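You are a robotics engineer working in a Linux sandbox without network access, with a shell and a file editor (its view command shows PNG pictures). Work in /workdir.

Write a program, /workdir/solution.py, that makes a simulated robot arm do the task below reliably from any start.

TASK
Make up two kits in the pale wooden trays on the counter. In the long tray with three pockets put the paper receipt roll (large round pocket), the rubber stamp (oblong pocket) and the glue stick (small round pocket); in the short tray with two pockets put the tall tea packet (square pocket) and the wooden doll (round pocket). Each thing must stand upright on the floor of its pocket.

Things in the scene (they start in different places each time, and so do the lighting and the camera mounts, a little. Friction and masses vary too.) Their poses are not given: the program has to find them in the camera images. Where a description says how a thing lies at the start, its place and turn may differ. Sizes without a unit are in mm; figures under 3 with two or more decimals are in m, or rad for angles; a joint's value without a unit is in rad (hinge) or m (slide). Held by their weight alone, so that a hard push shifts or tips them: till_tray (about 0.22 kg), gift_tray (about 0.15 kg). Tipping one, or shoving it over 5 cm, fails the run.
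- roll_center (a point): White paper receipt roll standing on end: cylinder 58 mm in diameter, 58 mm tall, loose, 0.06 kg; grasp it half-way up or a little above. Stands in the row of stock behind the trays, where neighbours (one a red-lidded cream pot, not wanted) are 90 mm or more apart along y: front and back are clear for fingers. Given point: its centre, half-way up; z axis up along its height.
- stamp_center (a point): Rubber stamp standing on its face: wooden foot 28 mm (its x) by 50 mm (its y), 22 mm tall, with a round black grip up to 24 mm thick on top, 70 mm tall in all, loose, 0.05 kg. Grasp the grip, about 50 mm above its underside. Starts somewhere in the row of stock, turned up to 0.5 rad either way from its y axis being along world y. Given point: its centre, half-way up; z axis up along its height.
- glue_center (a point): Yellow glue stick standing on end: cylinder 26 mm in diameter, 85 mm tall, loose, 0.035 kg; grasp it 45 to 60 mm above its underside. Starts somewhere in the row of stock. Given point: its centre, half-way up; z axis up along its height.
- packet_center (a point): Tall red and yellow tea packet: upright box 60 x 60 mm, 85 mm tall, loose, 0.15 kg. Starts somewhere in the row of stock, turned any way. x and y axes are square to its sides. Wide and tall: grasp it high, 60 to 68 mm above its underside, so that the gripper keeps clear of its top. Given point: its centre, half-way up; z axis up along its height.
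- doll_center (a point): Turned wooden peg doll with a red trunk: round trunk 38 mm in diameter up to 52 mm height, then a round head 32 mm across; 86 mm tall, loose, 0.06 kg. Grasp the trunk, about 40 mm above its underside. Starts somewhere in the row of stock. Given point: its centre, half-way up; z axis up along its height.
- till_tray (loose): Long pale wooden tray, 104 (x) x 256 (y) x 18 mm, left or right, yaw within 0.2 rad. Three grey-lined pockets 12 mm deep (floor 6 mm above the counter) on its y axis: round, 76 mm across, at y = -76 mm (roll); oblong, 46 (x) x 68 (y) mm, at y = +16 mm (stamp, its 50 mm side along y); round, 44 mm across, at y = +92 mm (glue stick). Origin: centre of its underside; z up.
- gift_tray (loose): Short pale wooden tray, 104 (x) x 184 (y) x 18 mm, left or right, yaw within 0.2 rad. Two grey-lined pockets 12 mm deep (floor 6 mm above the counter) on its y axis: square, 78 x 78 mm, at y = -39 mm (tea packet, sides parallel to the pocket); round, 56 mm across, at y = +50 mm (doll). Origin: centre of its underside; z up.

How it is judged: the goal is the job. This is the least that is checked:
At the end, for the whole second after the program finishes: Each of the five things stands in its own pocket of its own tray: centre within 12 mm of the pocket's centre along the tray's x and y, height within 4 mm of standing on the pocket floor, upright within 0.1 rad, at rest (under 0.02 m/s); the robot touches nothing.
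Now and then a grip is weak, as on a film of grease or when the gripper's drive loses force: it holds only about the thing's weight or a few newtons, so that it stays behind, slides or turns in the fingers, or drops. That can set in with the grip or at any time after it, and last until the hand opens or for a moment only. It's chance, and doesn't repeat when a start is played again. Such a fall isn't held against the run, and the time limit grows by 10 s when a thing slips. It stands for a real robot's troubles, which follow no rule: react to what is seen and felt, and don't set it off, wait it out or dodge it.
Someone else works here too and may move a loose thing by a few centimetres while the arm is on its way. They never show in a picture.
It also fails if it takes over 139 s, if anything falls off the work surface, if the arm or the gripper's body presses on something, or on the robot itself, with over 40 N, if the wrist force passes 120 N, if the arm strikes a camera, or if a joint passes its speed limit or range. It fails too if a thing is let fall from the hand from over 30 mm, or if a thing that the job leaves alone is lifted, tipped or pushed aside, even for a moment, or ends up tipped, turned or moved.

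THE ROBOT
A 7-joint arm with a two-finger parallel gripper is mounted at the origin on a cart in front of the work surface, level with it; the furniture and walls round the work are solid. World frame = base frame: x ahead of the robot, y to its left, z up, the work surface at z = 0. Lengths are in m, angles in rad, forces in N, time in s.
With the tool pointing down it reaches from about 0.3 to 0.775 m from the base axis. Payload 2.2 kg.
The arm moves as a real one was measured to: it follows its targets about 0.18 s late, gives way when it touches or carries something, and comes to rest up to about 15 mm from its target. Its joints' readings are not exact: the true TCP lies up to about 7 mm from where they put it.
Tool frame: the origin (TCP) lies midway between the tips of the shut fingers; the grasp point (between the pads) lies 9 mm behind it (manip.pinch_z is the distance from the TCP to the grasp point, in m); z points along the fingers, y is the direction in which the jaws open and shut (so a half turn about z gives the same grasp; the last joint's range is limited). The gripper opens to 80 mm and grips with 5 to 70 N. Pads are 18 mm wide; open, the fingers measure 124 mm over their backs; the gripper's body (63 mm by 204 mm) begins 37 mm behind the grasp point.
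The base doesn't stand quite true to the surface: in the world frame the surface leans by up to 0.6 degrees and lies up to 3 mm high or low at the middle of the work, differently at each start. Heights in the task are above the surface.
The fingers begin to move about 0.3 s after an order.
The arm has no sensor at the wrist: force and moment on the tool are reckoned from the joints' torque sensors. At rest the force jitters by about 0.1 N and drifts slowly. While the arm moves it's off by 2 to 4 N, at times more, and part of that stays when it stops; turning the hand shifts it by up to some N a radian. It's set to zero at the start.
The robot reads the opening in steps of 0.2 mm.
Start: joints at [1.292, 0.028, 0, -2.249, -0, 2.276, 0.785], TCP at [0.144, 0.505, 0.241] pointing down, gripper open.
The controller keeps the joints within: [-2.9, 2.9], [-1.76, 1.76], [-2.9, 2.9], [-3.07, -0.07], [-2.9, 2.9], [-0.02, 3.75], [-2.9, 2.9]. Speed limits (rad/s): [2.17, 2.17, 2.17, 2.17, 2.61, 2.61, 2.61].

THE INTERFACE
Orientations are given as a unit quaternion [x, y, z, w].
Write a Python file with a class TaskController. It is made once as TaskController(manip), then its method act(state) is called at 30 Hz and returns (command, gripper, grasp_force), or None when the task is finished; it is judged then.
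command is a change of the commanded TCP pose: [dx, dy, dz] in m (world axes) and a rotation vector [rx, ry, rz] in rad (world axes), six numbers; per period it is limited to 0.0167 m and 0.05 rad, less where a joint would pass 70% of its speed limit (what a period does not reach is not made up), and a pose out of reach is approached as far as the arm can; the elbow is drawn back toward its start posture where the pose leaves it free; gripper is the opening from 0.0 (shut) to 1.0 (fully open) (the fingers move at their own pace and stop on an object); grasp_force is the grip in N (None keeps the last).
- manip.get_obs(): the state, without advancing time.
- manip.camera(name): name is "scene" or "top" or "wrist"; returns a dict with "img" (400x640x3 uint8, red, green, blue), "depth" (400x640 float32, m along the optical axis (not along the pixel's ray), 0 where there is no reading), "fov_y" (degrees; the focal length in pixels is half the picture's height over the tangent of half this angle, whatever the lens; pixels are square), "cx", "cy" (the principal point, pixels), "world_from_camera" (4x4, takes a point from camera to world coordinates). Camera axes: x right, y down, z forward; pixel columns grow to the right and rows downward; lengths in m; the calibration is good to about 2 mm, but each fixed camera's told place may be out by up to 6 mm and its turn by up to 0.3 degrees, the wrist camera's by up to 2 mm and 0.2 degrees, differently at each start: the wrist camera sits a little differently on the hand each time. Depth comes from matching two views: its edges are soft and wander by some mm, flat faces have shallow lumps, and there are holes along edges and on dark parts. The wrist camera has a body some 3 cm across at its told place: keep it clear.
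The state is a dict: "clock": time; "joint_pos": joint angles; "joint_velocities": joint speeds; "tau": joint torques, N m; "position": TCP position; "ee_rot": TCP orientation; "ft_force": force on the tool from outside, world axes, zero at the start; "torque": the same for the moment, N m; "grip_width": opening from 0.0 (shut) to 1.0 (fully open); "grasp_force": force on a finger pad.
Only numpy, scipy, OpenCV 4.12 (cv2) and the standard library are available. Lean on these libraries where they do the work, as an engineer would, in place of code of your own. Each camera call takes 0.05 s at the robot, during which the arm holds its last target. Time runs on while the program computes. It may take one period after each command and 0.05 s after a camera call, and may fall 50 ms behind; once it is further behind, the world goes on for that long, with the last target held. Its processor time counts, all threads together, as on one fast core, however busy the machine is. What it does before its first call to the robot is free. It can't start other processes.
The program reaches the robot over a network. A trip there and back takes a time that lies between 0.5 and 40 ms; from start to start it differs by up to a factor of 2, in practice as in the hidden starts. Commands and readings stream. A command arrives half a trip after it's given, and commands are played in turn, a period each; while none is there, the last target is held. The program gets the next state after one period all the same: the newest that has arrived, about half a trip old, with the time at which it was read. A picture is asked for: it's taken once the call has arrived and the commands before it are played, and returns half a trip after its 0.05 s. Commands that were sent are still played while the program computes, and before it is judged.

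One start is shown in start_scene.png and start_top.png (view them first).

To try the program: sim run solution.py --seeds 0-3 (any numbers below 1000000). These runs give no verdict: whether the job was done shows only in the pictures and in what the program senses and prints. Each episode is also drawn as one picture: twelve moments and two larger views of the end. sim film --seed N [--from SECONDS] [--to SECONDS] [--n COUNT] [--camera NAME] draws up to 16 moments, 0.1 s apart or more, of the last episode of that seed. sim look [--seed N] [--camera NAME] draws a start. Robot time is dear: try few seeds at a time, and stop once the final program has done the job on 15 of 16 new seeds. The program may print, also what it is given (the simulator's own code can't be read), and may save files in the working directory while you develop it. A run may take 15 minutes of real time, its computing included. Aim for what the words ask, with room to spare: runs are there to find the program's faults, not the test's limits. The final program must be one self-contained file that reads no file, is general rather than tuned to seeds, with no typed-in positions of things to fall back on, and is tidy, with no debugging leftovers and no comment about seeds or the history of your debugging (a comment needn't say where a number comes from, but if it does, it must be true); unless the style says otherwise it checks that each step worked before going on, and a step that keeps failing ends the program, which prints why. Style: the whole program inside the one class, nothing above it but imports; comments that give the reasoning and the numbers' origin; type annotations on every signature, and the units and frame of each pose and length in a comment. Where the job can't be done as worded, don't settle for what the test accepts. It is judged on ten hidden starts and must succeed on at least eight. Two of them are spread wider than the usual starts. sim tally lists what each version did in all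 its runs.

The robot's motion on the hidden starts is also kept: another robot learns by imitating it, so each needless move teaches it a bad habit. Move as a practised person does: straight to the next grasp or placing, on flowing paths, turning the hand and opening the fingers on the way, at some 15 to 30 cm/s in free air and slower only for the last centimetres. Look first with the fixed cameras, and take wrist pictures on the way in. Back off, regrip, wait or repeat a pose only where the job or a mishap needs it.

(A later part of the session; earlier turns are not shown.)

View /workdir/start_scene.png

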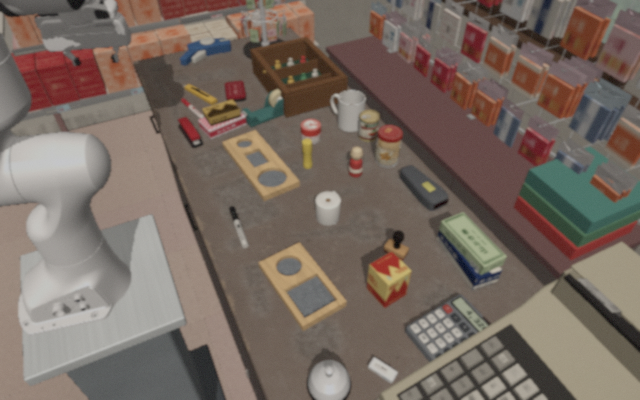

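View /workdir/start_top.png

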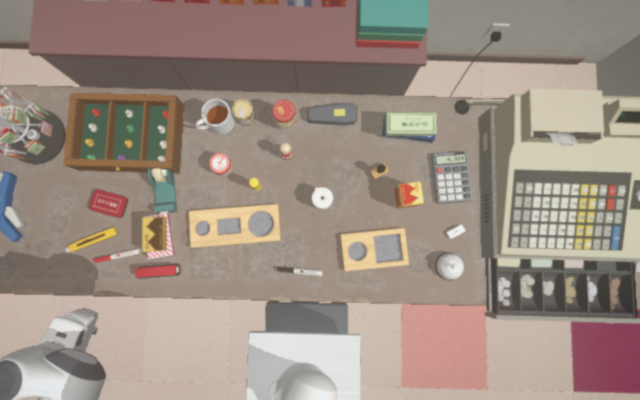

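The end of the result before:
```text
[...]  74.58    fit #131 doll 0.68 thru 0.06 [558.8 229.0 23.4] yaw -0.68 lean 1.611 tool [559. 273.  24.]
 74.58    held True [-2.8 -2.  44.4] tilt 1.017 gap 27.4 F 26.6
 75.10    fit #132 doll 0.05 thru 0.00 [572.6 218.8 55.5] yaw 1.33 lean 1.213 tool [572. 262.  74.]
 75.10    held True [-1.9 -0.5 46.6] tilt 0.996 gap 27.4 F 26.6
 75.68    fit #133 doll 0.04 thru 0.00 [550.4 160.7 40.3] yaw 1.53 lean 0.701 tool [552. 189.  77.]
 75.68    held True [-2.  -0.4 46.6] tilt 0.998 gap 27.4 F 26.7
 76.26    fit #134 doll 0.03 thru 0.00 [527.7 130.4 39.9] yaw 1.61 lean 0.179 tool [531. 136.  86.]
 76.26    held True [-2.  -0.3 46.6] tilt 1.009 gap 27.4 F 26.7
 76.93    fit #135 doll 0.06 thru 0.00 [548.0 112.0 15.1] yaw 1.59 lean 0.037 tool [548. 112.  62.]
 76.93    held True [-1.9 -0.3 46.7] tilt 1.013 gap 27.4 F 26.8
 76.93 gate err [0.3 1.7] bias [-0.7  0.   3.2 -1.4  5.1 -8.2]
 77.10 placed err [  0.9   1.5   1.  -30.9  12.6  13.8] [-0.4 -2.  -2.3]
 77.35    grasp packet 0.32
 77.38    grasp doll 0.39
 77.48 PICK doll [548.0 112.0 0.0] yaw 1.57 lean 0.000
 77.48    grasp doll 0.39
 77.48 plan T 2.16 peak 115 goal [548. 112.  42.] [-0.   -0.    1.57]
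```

```bash
cd /workdir && cat > sp.py <<'E'
import pickle,numpy as np,cv2,sys
log,_,ev=pickle.load(open(f'data/r{sys.argv[1]}.pkl','rb'))
t=np.array([l[0]['clock'] for l in log]); p=np.array([l[0]['position'] for l in log]); g=np.array([l[0]['grip_width'] for l in log])
k=np.r_[True,np.diff(t)>1e-4]; t,p,g=t[k],p[k],g[k]
v=np.linalg.norm(np.gradient(p,t,axis=0),axis=1)
im=np.full((900,1600,3),255,np.uint8); X=t/t[-1]*1590
for y in (0,.1,.2,.3): cv2.line(im,(0,int(340-y*1000)),(1600,int(340-y*1000)),(210,210,210))
cv2.polylines(im,[np.int32(np.c_[X,340-v*1000])],False,(0,0,200),1); cv2.polylines(im,[np.int32(np.c_[X,340-p[:,2]*1000])],False,(200,0,0),1); cv2.polylines(im,[np.int32(np.c_[X,420-g*70])],False,(0,130,0),1)
cv2.polylines(im,[np.int32(np.c_[500-p[:,1]*900,1080-p[:,0]*900])],False,(0,0,0),1)
cv2.polylines(im,[np.int32(np.c_[1300-p[:,1]*800,850-p[:,2]*1200])],False,(0,0,0),1)
cv2.imwrite('a.png',im); print(t[-1],(v<.02).mean())
E
python3 sp.py 15
```

View /workdir/a.png

```text
35.7417 0.29180327868852457
```

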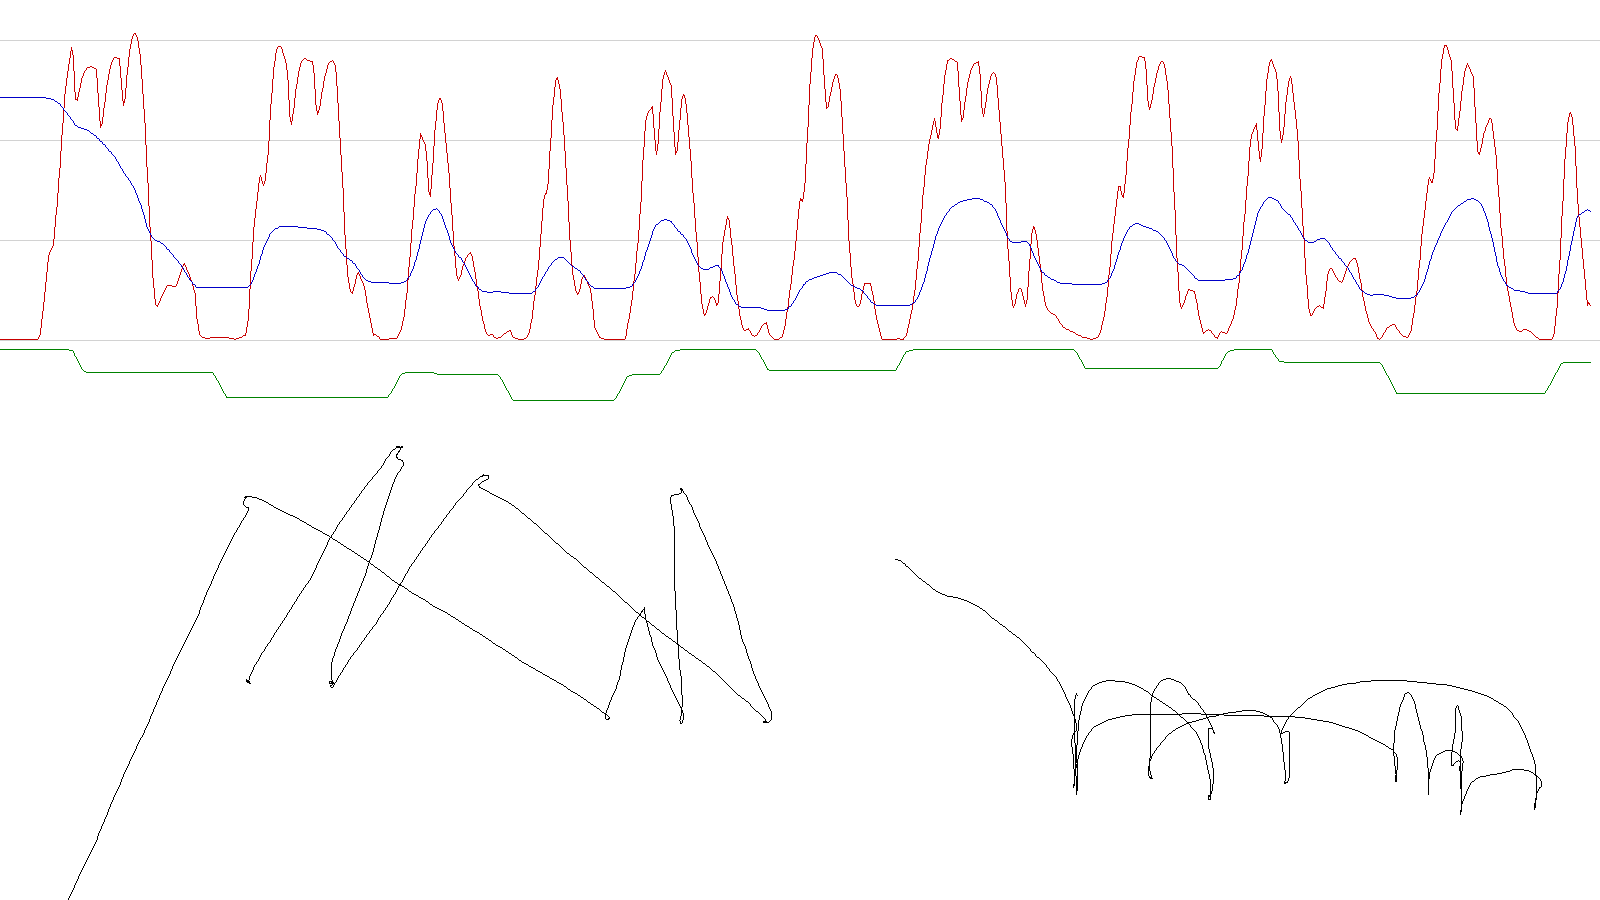

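```bash
cd /workdir && cat >> solution.py <<'E'
        for thing in self.things:
            offset = np.linalg.norm((thing.pose - self.pocket(thing))[:2, 3])  # m
            print(f"The {thing.name} stands in its pocket, {1000 * offset:.0f} mm off centre")
E
tail -18 solution.py; sim run solution.py --seeds 100-103
```

```text
            except self.Mishap as why:
                print(f"The {thing.name}: {why}")
                if self.opening == 0.0:
                    yield from self.let_go(thing)
            following = yield from self.choose_next()
            if width:
                yield from self.release(thing, width)
            if following is None:
                # Rise clear of the last thing, and make sure of the whole before stopping.
                yield from self.glide(np.r_[self.target[:2], max(self.target[2], 0.13), self.target[3:]])
                yield from self.settle()
                self.check_placed(self.snap("wrist"))
                yield from self.glance(None)
                following = yield from self.choose_next()
            thing = following
        for thing in self.things:
            offset = np.linalg.norm((thing.pose - self.pocket(thing))[:2, 3])  # m
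            print(f"The {thing.name} stands in its pocket, {1000 * offset:.0f} mm off centre")
seed 100: ran (39.07 s, 0.37 s of it while the program computed)
  peaks (forces smoothed over 0.04 s; joint_speed as a share of its limit): {'wrist_N': 5.59, 'joint_speed': 0.48}
  printed:
    The roll stands in its pocket, 2 mm off centre
    The stamp stands in its pocket, 1 mm off centre
    The glue stands in its pocket, 1 mm off centre
    The packet stands in its pocket, 1 mm off centre
    The doll stands in its pocket, 3 mm off centre
seed 101: ran (34.91 s, 0.38 s of it while the program computed)
  peaks (forces smoothed over 0.04 s; joint_speed as a share of its limit): {'wrist_N': 8.11, 'joint_speed': 0.43}
  printed:
    The roll stands in its pocket, 2 mm off centre
    The stamp stands in its pocket, 1 mm off centre
    The glue stands in its pocket, 1 mm off centre
    The packet stands in its pocket, 1 mm off centre
    The doll stands in its pocket, 1 mm off centre
seed 102: ran (36.83 s, 0.38 s of it while the program computed)
  peaks (forces smoothed over 0.04 s; joint_speed as a share of its limit): {'wrist_N': 4.79, 'joint_speed': 0.43}; upsets: ['roll was moved 26 mm at 2.8 s']
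  printed:
    The roll stands in its pocket, 1 mm off centre
    The stamp stands in its pocket, 2 mm off centre
    The glue stands in its pocket, 3 mm off centre
    The packet stands in its pocket, 1 mm off centre
    The doll stands in its pocket, 2 mm off centre
seed 103: ran (35.77 s, 0.37 s of it while the program computed)
  peaks (forces smoothed over 0.04 s; joint_speed as a share of its limit): {'wrist_N': 3.28, 'joint_speed': 0.46}; upsets: ['roll was moved 18 mm at 2.5 s']
  printed:
    The roll stands in its pocket, 1 mm off centre
    The stamp stands in its pocket, 1 mm off centre
    The glue stands in its pocket, 2 mm off centre
    The packet stands in its pocket, 3 mm off centre
    The doll stands in its pocket, 2 mm off centre
seed 100 drawn, picture: /workdir/pics/film_42_100.png
seed 101 drawn, picture: /workdir/pics/film_42_101.png
seed 102 drawn, picture: /workdir/pics/film_42_102.png
seed 103 drawn, picture: /workdir/pics/film_42_103.png
4 run
```

```bash
cd /workdir && cat > ends.py <<'E'
import sys,cv2,numpy as np
cv2.imwrite('a.png',np.vstack([cv2.imread(f)[675:] for f in sys.argv[1:]]))
E
python3 ends.py pics/film_42_10[0-3].png
```

View /workdir/a.png

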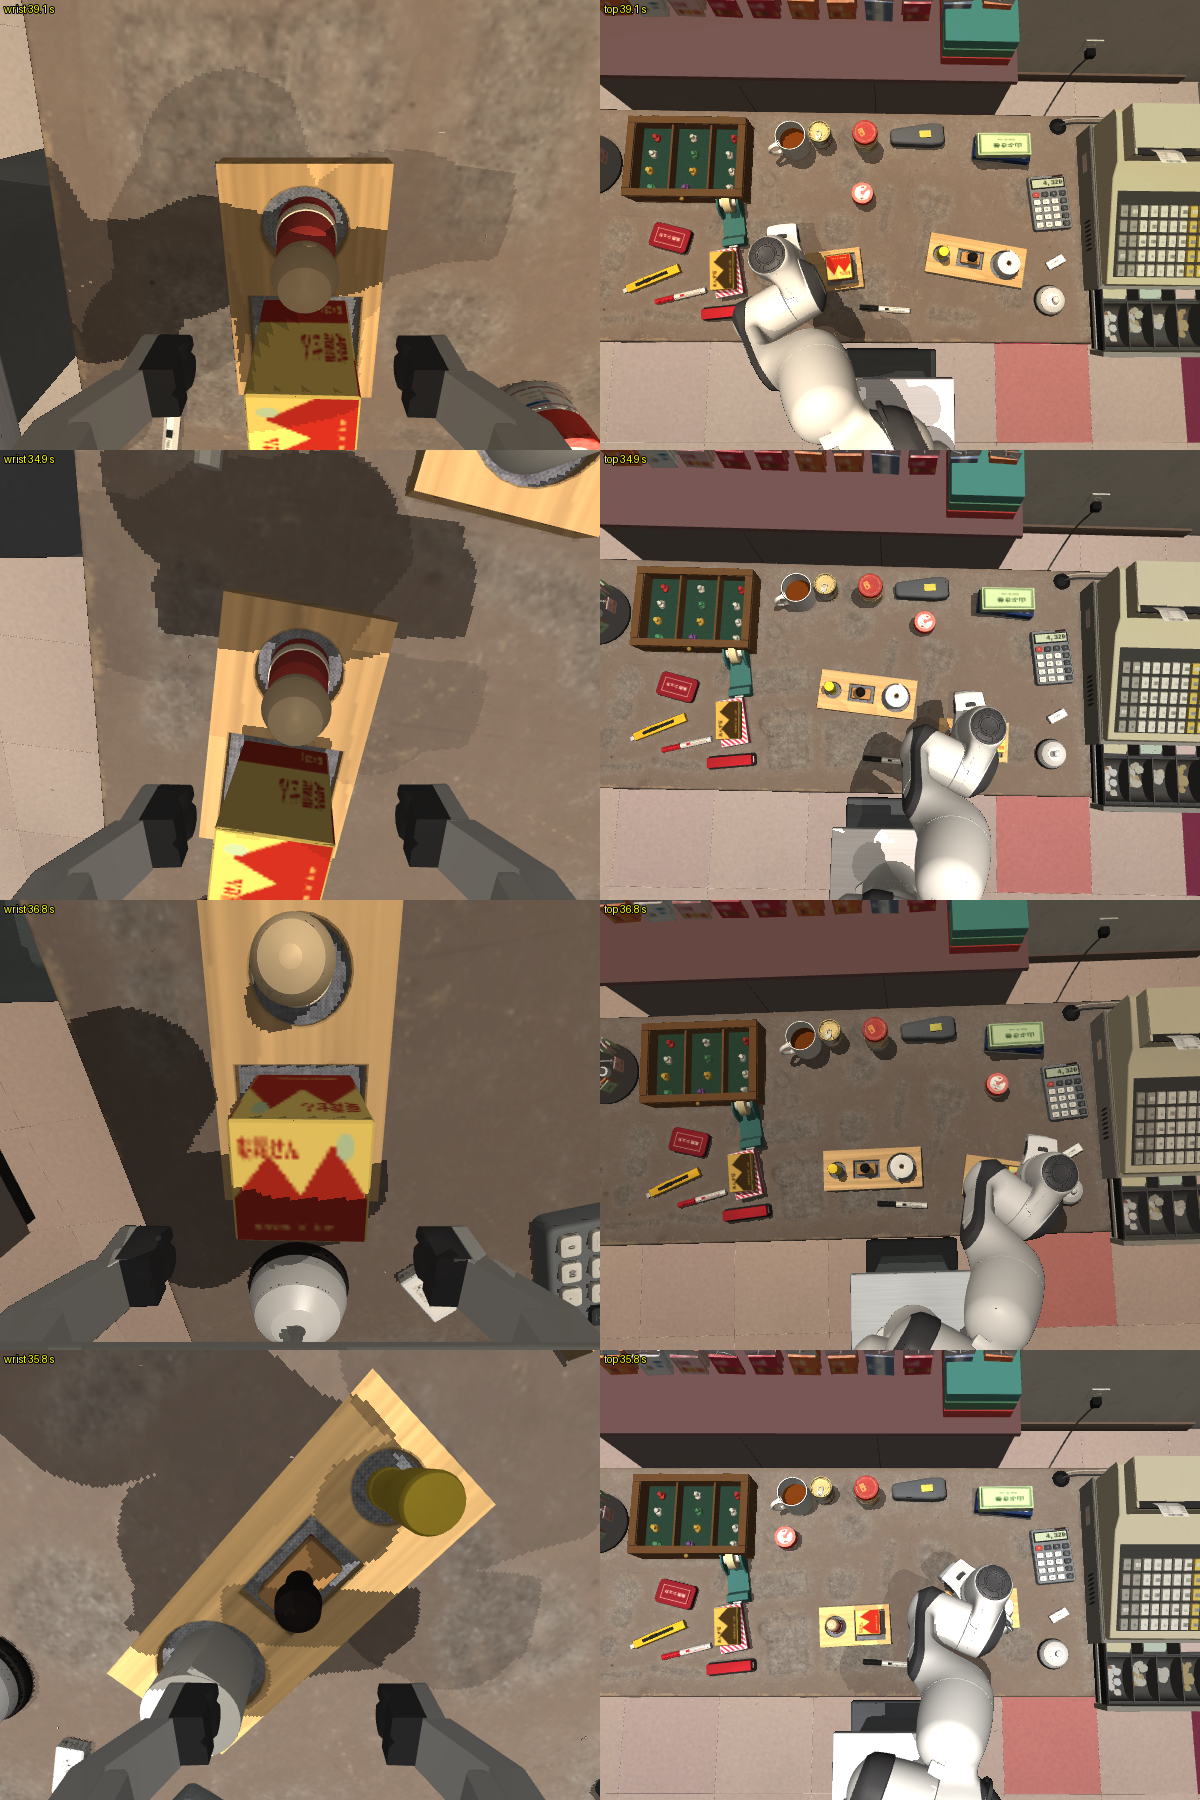

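```bash
cd /workdir && sim run solution.py --seeds 104-107 && python3 ends.py pics/film_*_10[4-7].png
```

View /workdir/a.png

```text
seed 104: ran (34.25 s, 0.38 s of it while the program computed)
  peaks (forces smoothed over 0.04 s; joint_speed as a share of its limit): {'wrist_N': 6.94, 'joint_speed': 0.42}
  printed:
    The roll stands in its pocket, 1 mm off centre
    The stamp stands in its pocket, 1 mm off centre
    The glue stands in its pocket, 2 mm off centre
    The packet stands in its pocket, 1 mm off centre
    The doll stands in its pocket, 1 mm off centre
seed 105: ran (38.7 s, 0.43 s of it while the program computed)
  peaks (forces smoothed over 0.04 s; joint_speed as a share of its limit): {'wrist_N': 7.76, 'joint_speed': 0.51}; upsets: ['roll was moved 29 mm at 7.3 s']
  printed:
    The roll: the grip has gone weak
    The roll stands in its pocket, 1 mm off centre
    The stamp stands in its pocket, 1 mm off centre
    The glue stands in its pocket, 3 mm off centre
    The packet stands in its pocket, 4 mm off centre
    The doll stands in its pocket, 3 mm off centre
seed 106: ran (39.1 s, 0.38 s of it while the program computed)
  peaks (forces smoothed over 0.04 s; joint_speed as a share of its limit): {'wrist_N': 7.38, 'joint_speed': 0.53}
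  printed:
    The packet: it slides in the fingers
    The roll stands in its pocket, 2 mm off centre
    The stamp stands in its pocket, 3 mm off centre
    The glue stands in its pocket, 1 mm off centre
    The packet stands in its pocket, 3 mm off centre
    The doll stands in its pocket, 1 mm off centre
seed 107: ran (35.68 s, 0.38 s of it while the program computed)
  peaks (forces smoothed over 0.04 s; joint_speed as a share of its limit): {'wrist_N': 6.65, 'joint_speed': 0.51}
  printed:
    The roll stands in its pocket, 3 mm off centre
    The stamp stands in its pocket, 3 mm off centre
    The glue stands in its pocket, 1 mm off centre
    The packet stands in its pocket, 1 mm off centre
    The doll stands in its pocket, 2 mm off centre
seed 104 drawn, picture: /workdir/pics/film_46_104.png
seed 105 drawn, picture: /workdir/pics/film_46_105.png
seed 106 drawn, picture: /workdir/pics/film_46_106.png
seed 107 drawn, picture: /workdir/pics/film_46_107.png
4 run
```

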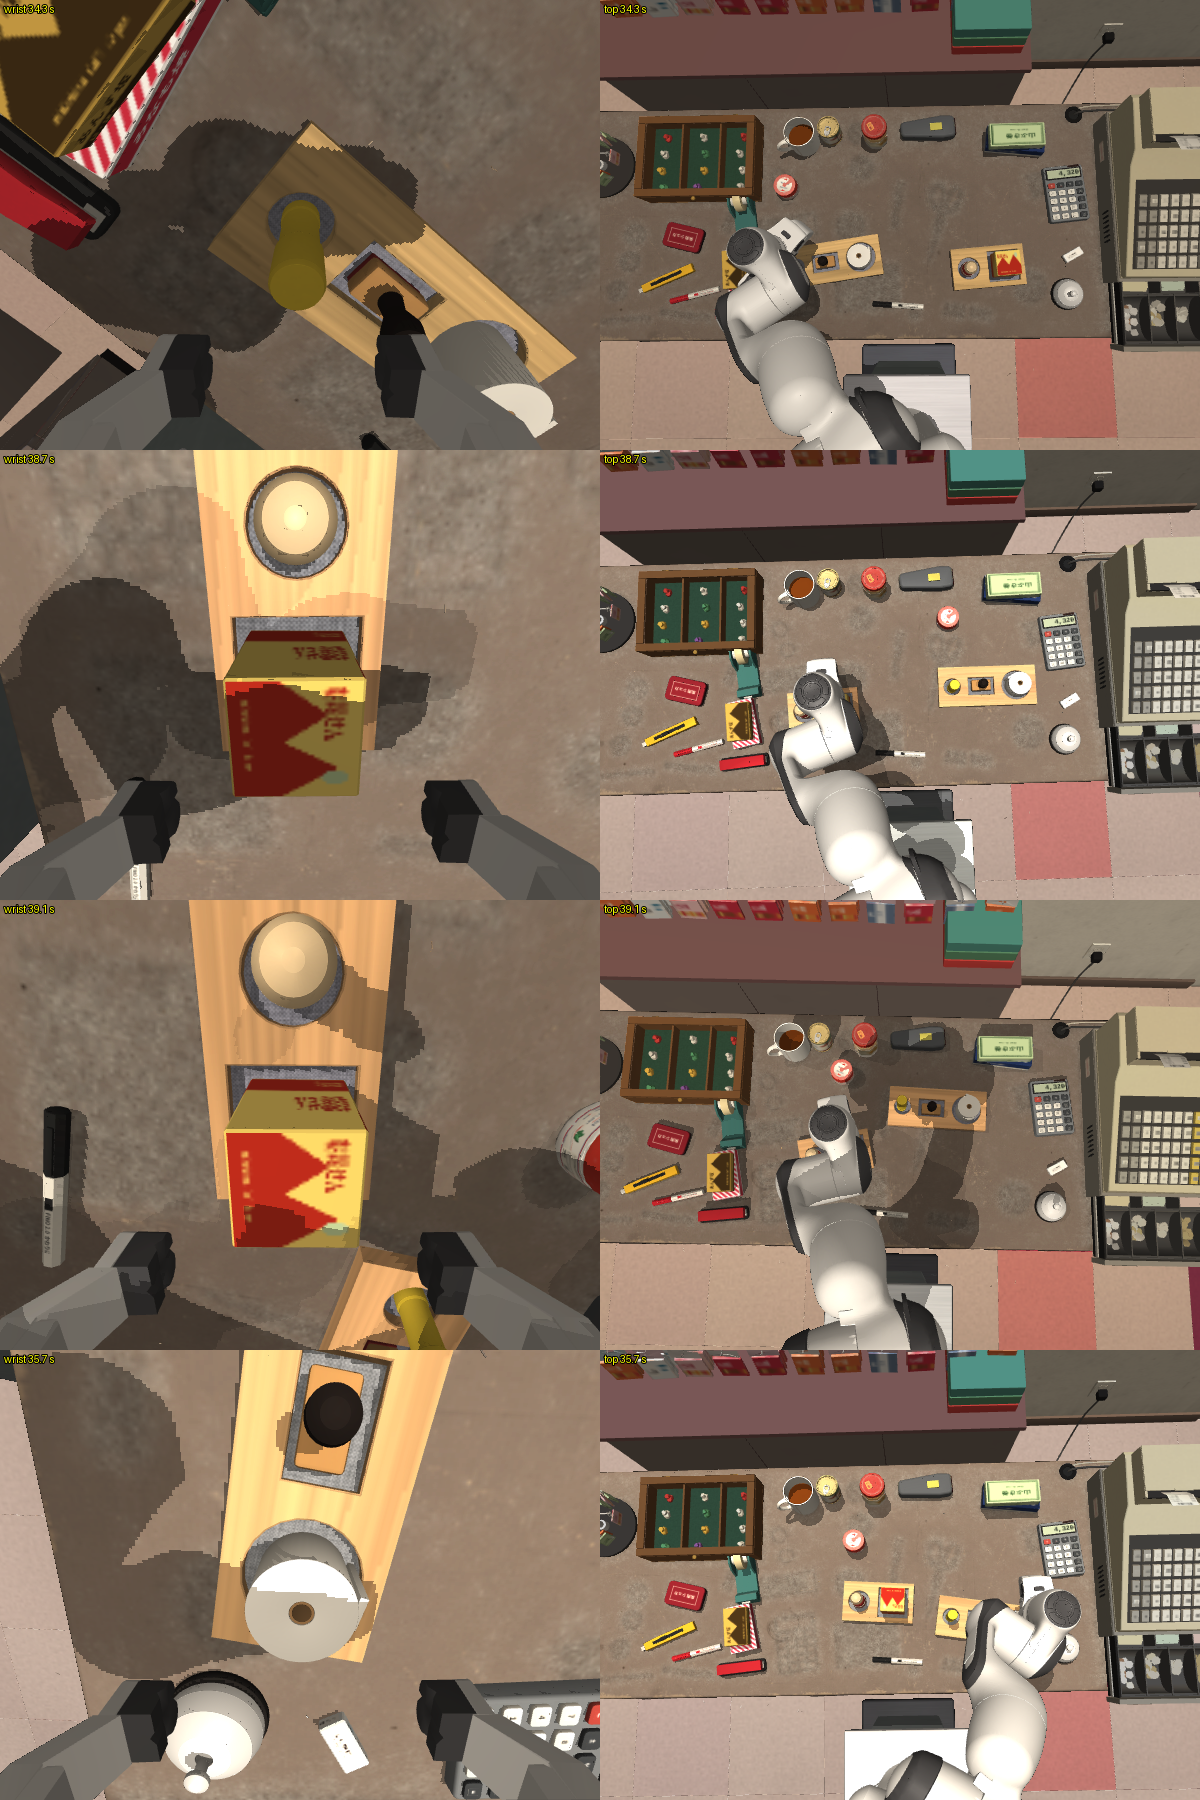

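```bash
cd /workdir && md5sum solution.py && sim tally | tail -4 && sim run solution.py --seeds 108-111 && python3 ends.py pics/film_*_10[89].png pics/film_*_11[01].png
```

View /workdir/a.png

```text
2d96bc37a51a3b6584c957948cc4af6c  solution.py
version 13, devi.py: 2 runs, on seeds 13-14; peak wrist force 7 N, highest fall 38 mm, largest shift of a thing to be left alone 0 mm
version 14, devi.py: 2 runs, on seeds 16-17; peak wrist force 25 N, highest fall 62 mm, largest shift of a thing to be left alone 22 mm
version 15, devi.py: 1 runs, on seeds 13; peak wrist force 15 N, highest fall 77 mm, largest shift of a thing to be left alone 0 mm
version 16, solution.py as it stands: 8 runs, on seeds 100-107; peak wrist force 8 N, highest fall 1 mm, largest shift of a thing to be left alone 0 mm
seed 108: ran (34.34 s, 0.37 s of it while the program computed)
  peaks (forces smoothed over 0.04 s; joint_speed as a share of its limit): {'wrist_N': 5.35, 'joint_speed': 0.46}; upsets: ['roll was moved 27 mm at 2.2 s']
  printed:
    The roll stands in its pocket, 1 mm off centre
    The stamp stands in its pocket, 2 mm off centre
    The glue stands in its pocket, 2 mm off centre
    The packet stands in its pocket, 1 mm off centre
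    The doll stands in its pocket, 1 mm off centre
seed 109: ran (36.71 s, 0.42 s of it while the program computed)
  peaks (forces smoothed over 0.04 s; joint_speed as a share of its limit): {'wrist_N': 7.44, 'joint_speed': 0.53}
  printed:
    The roll stands in its pocket, 1 mm off centre
    The stamp stands in its pocket, 2 mm off centre
    The glue stands in its pocket, 3 mm off centre
    The packet stands in its pocket, 1 mm off centre
    The doll stands in its pocket, 1 mm off centre
seed 110: ran (41.04 s, 1.13 s of it while the program computed)
  peaks (forces smoothed over 0.04 s; joint_speed as a share of its limit): {'wrist_N': 10.32, 'joint_speed': 0.51}
  printed:
    The stamp: could not get the fingers round it
    The roll stands in its pocket, 2 mm off centre
    The stamp stands in its pocket, 1 mm off centre
    The glue stands in its pocket, 1 mm off centre
    The packet stands in its pocket, 2 mm off centre
    The doll stands in its pocket, 2 mm off centre
seed 111: ran (34.62 s, 0.42 s of it while the program computed)
  peaks (forces smoothed over 0.04 s; joint_speed as a share of its limit): {'wrist_N': 7.82, 'joint_speed': 0.49}
  printed:
    The roll stands in its pocket, 2 mm off centre
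    The stamp stands in its pocket, 1 mm off centre
    The glue stands in its pocket, 3 mm off centre
    The packet stands in its pocket, 1 mm off centre
    The doll stands in its pocket, 4 mm off centre
seed 108 drawn, picture: /workdir/pics/film_50_108.png
seed 109 drawn, picture: /workdir/pics/film_50_109.png
seed 110 drawn, picture: /workdir/pics/film_50_110.png
seed 111 drawn, picture: /workdir/pics/film_50_111.png
4 run
```

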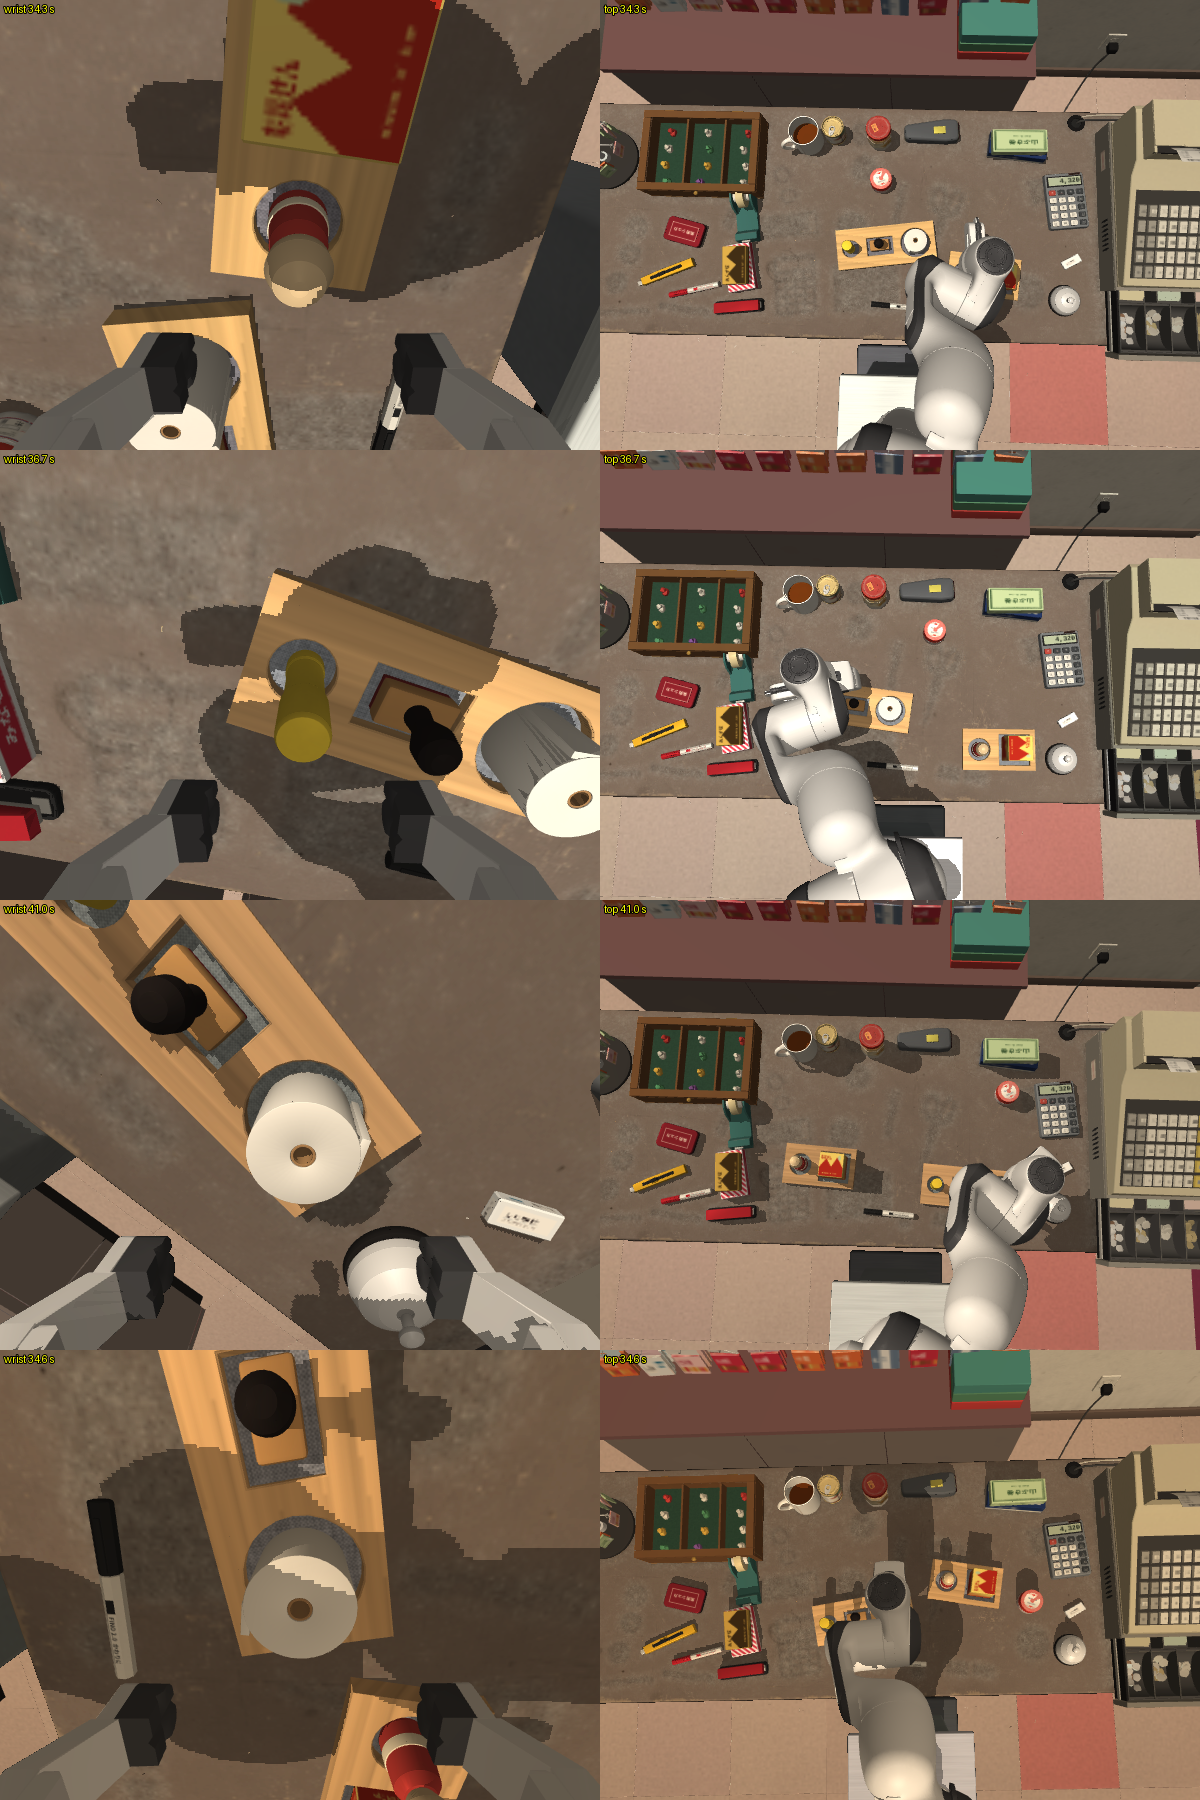

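View /workdir/pics/film_50_110.png

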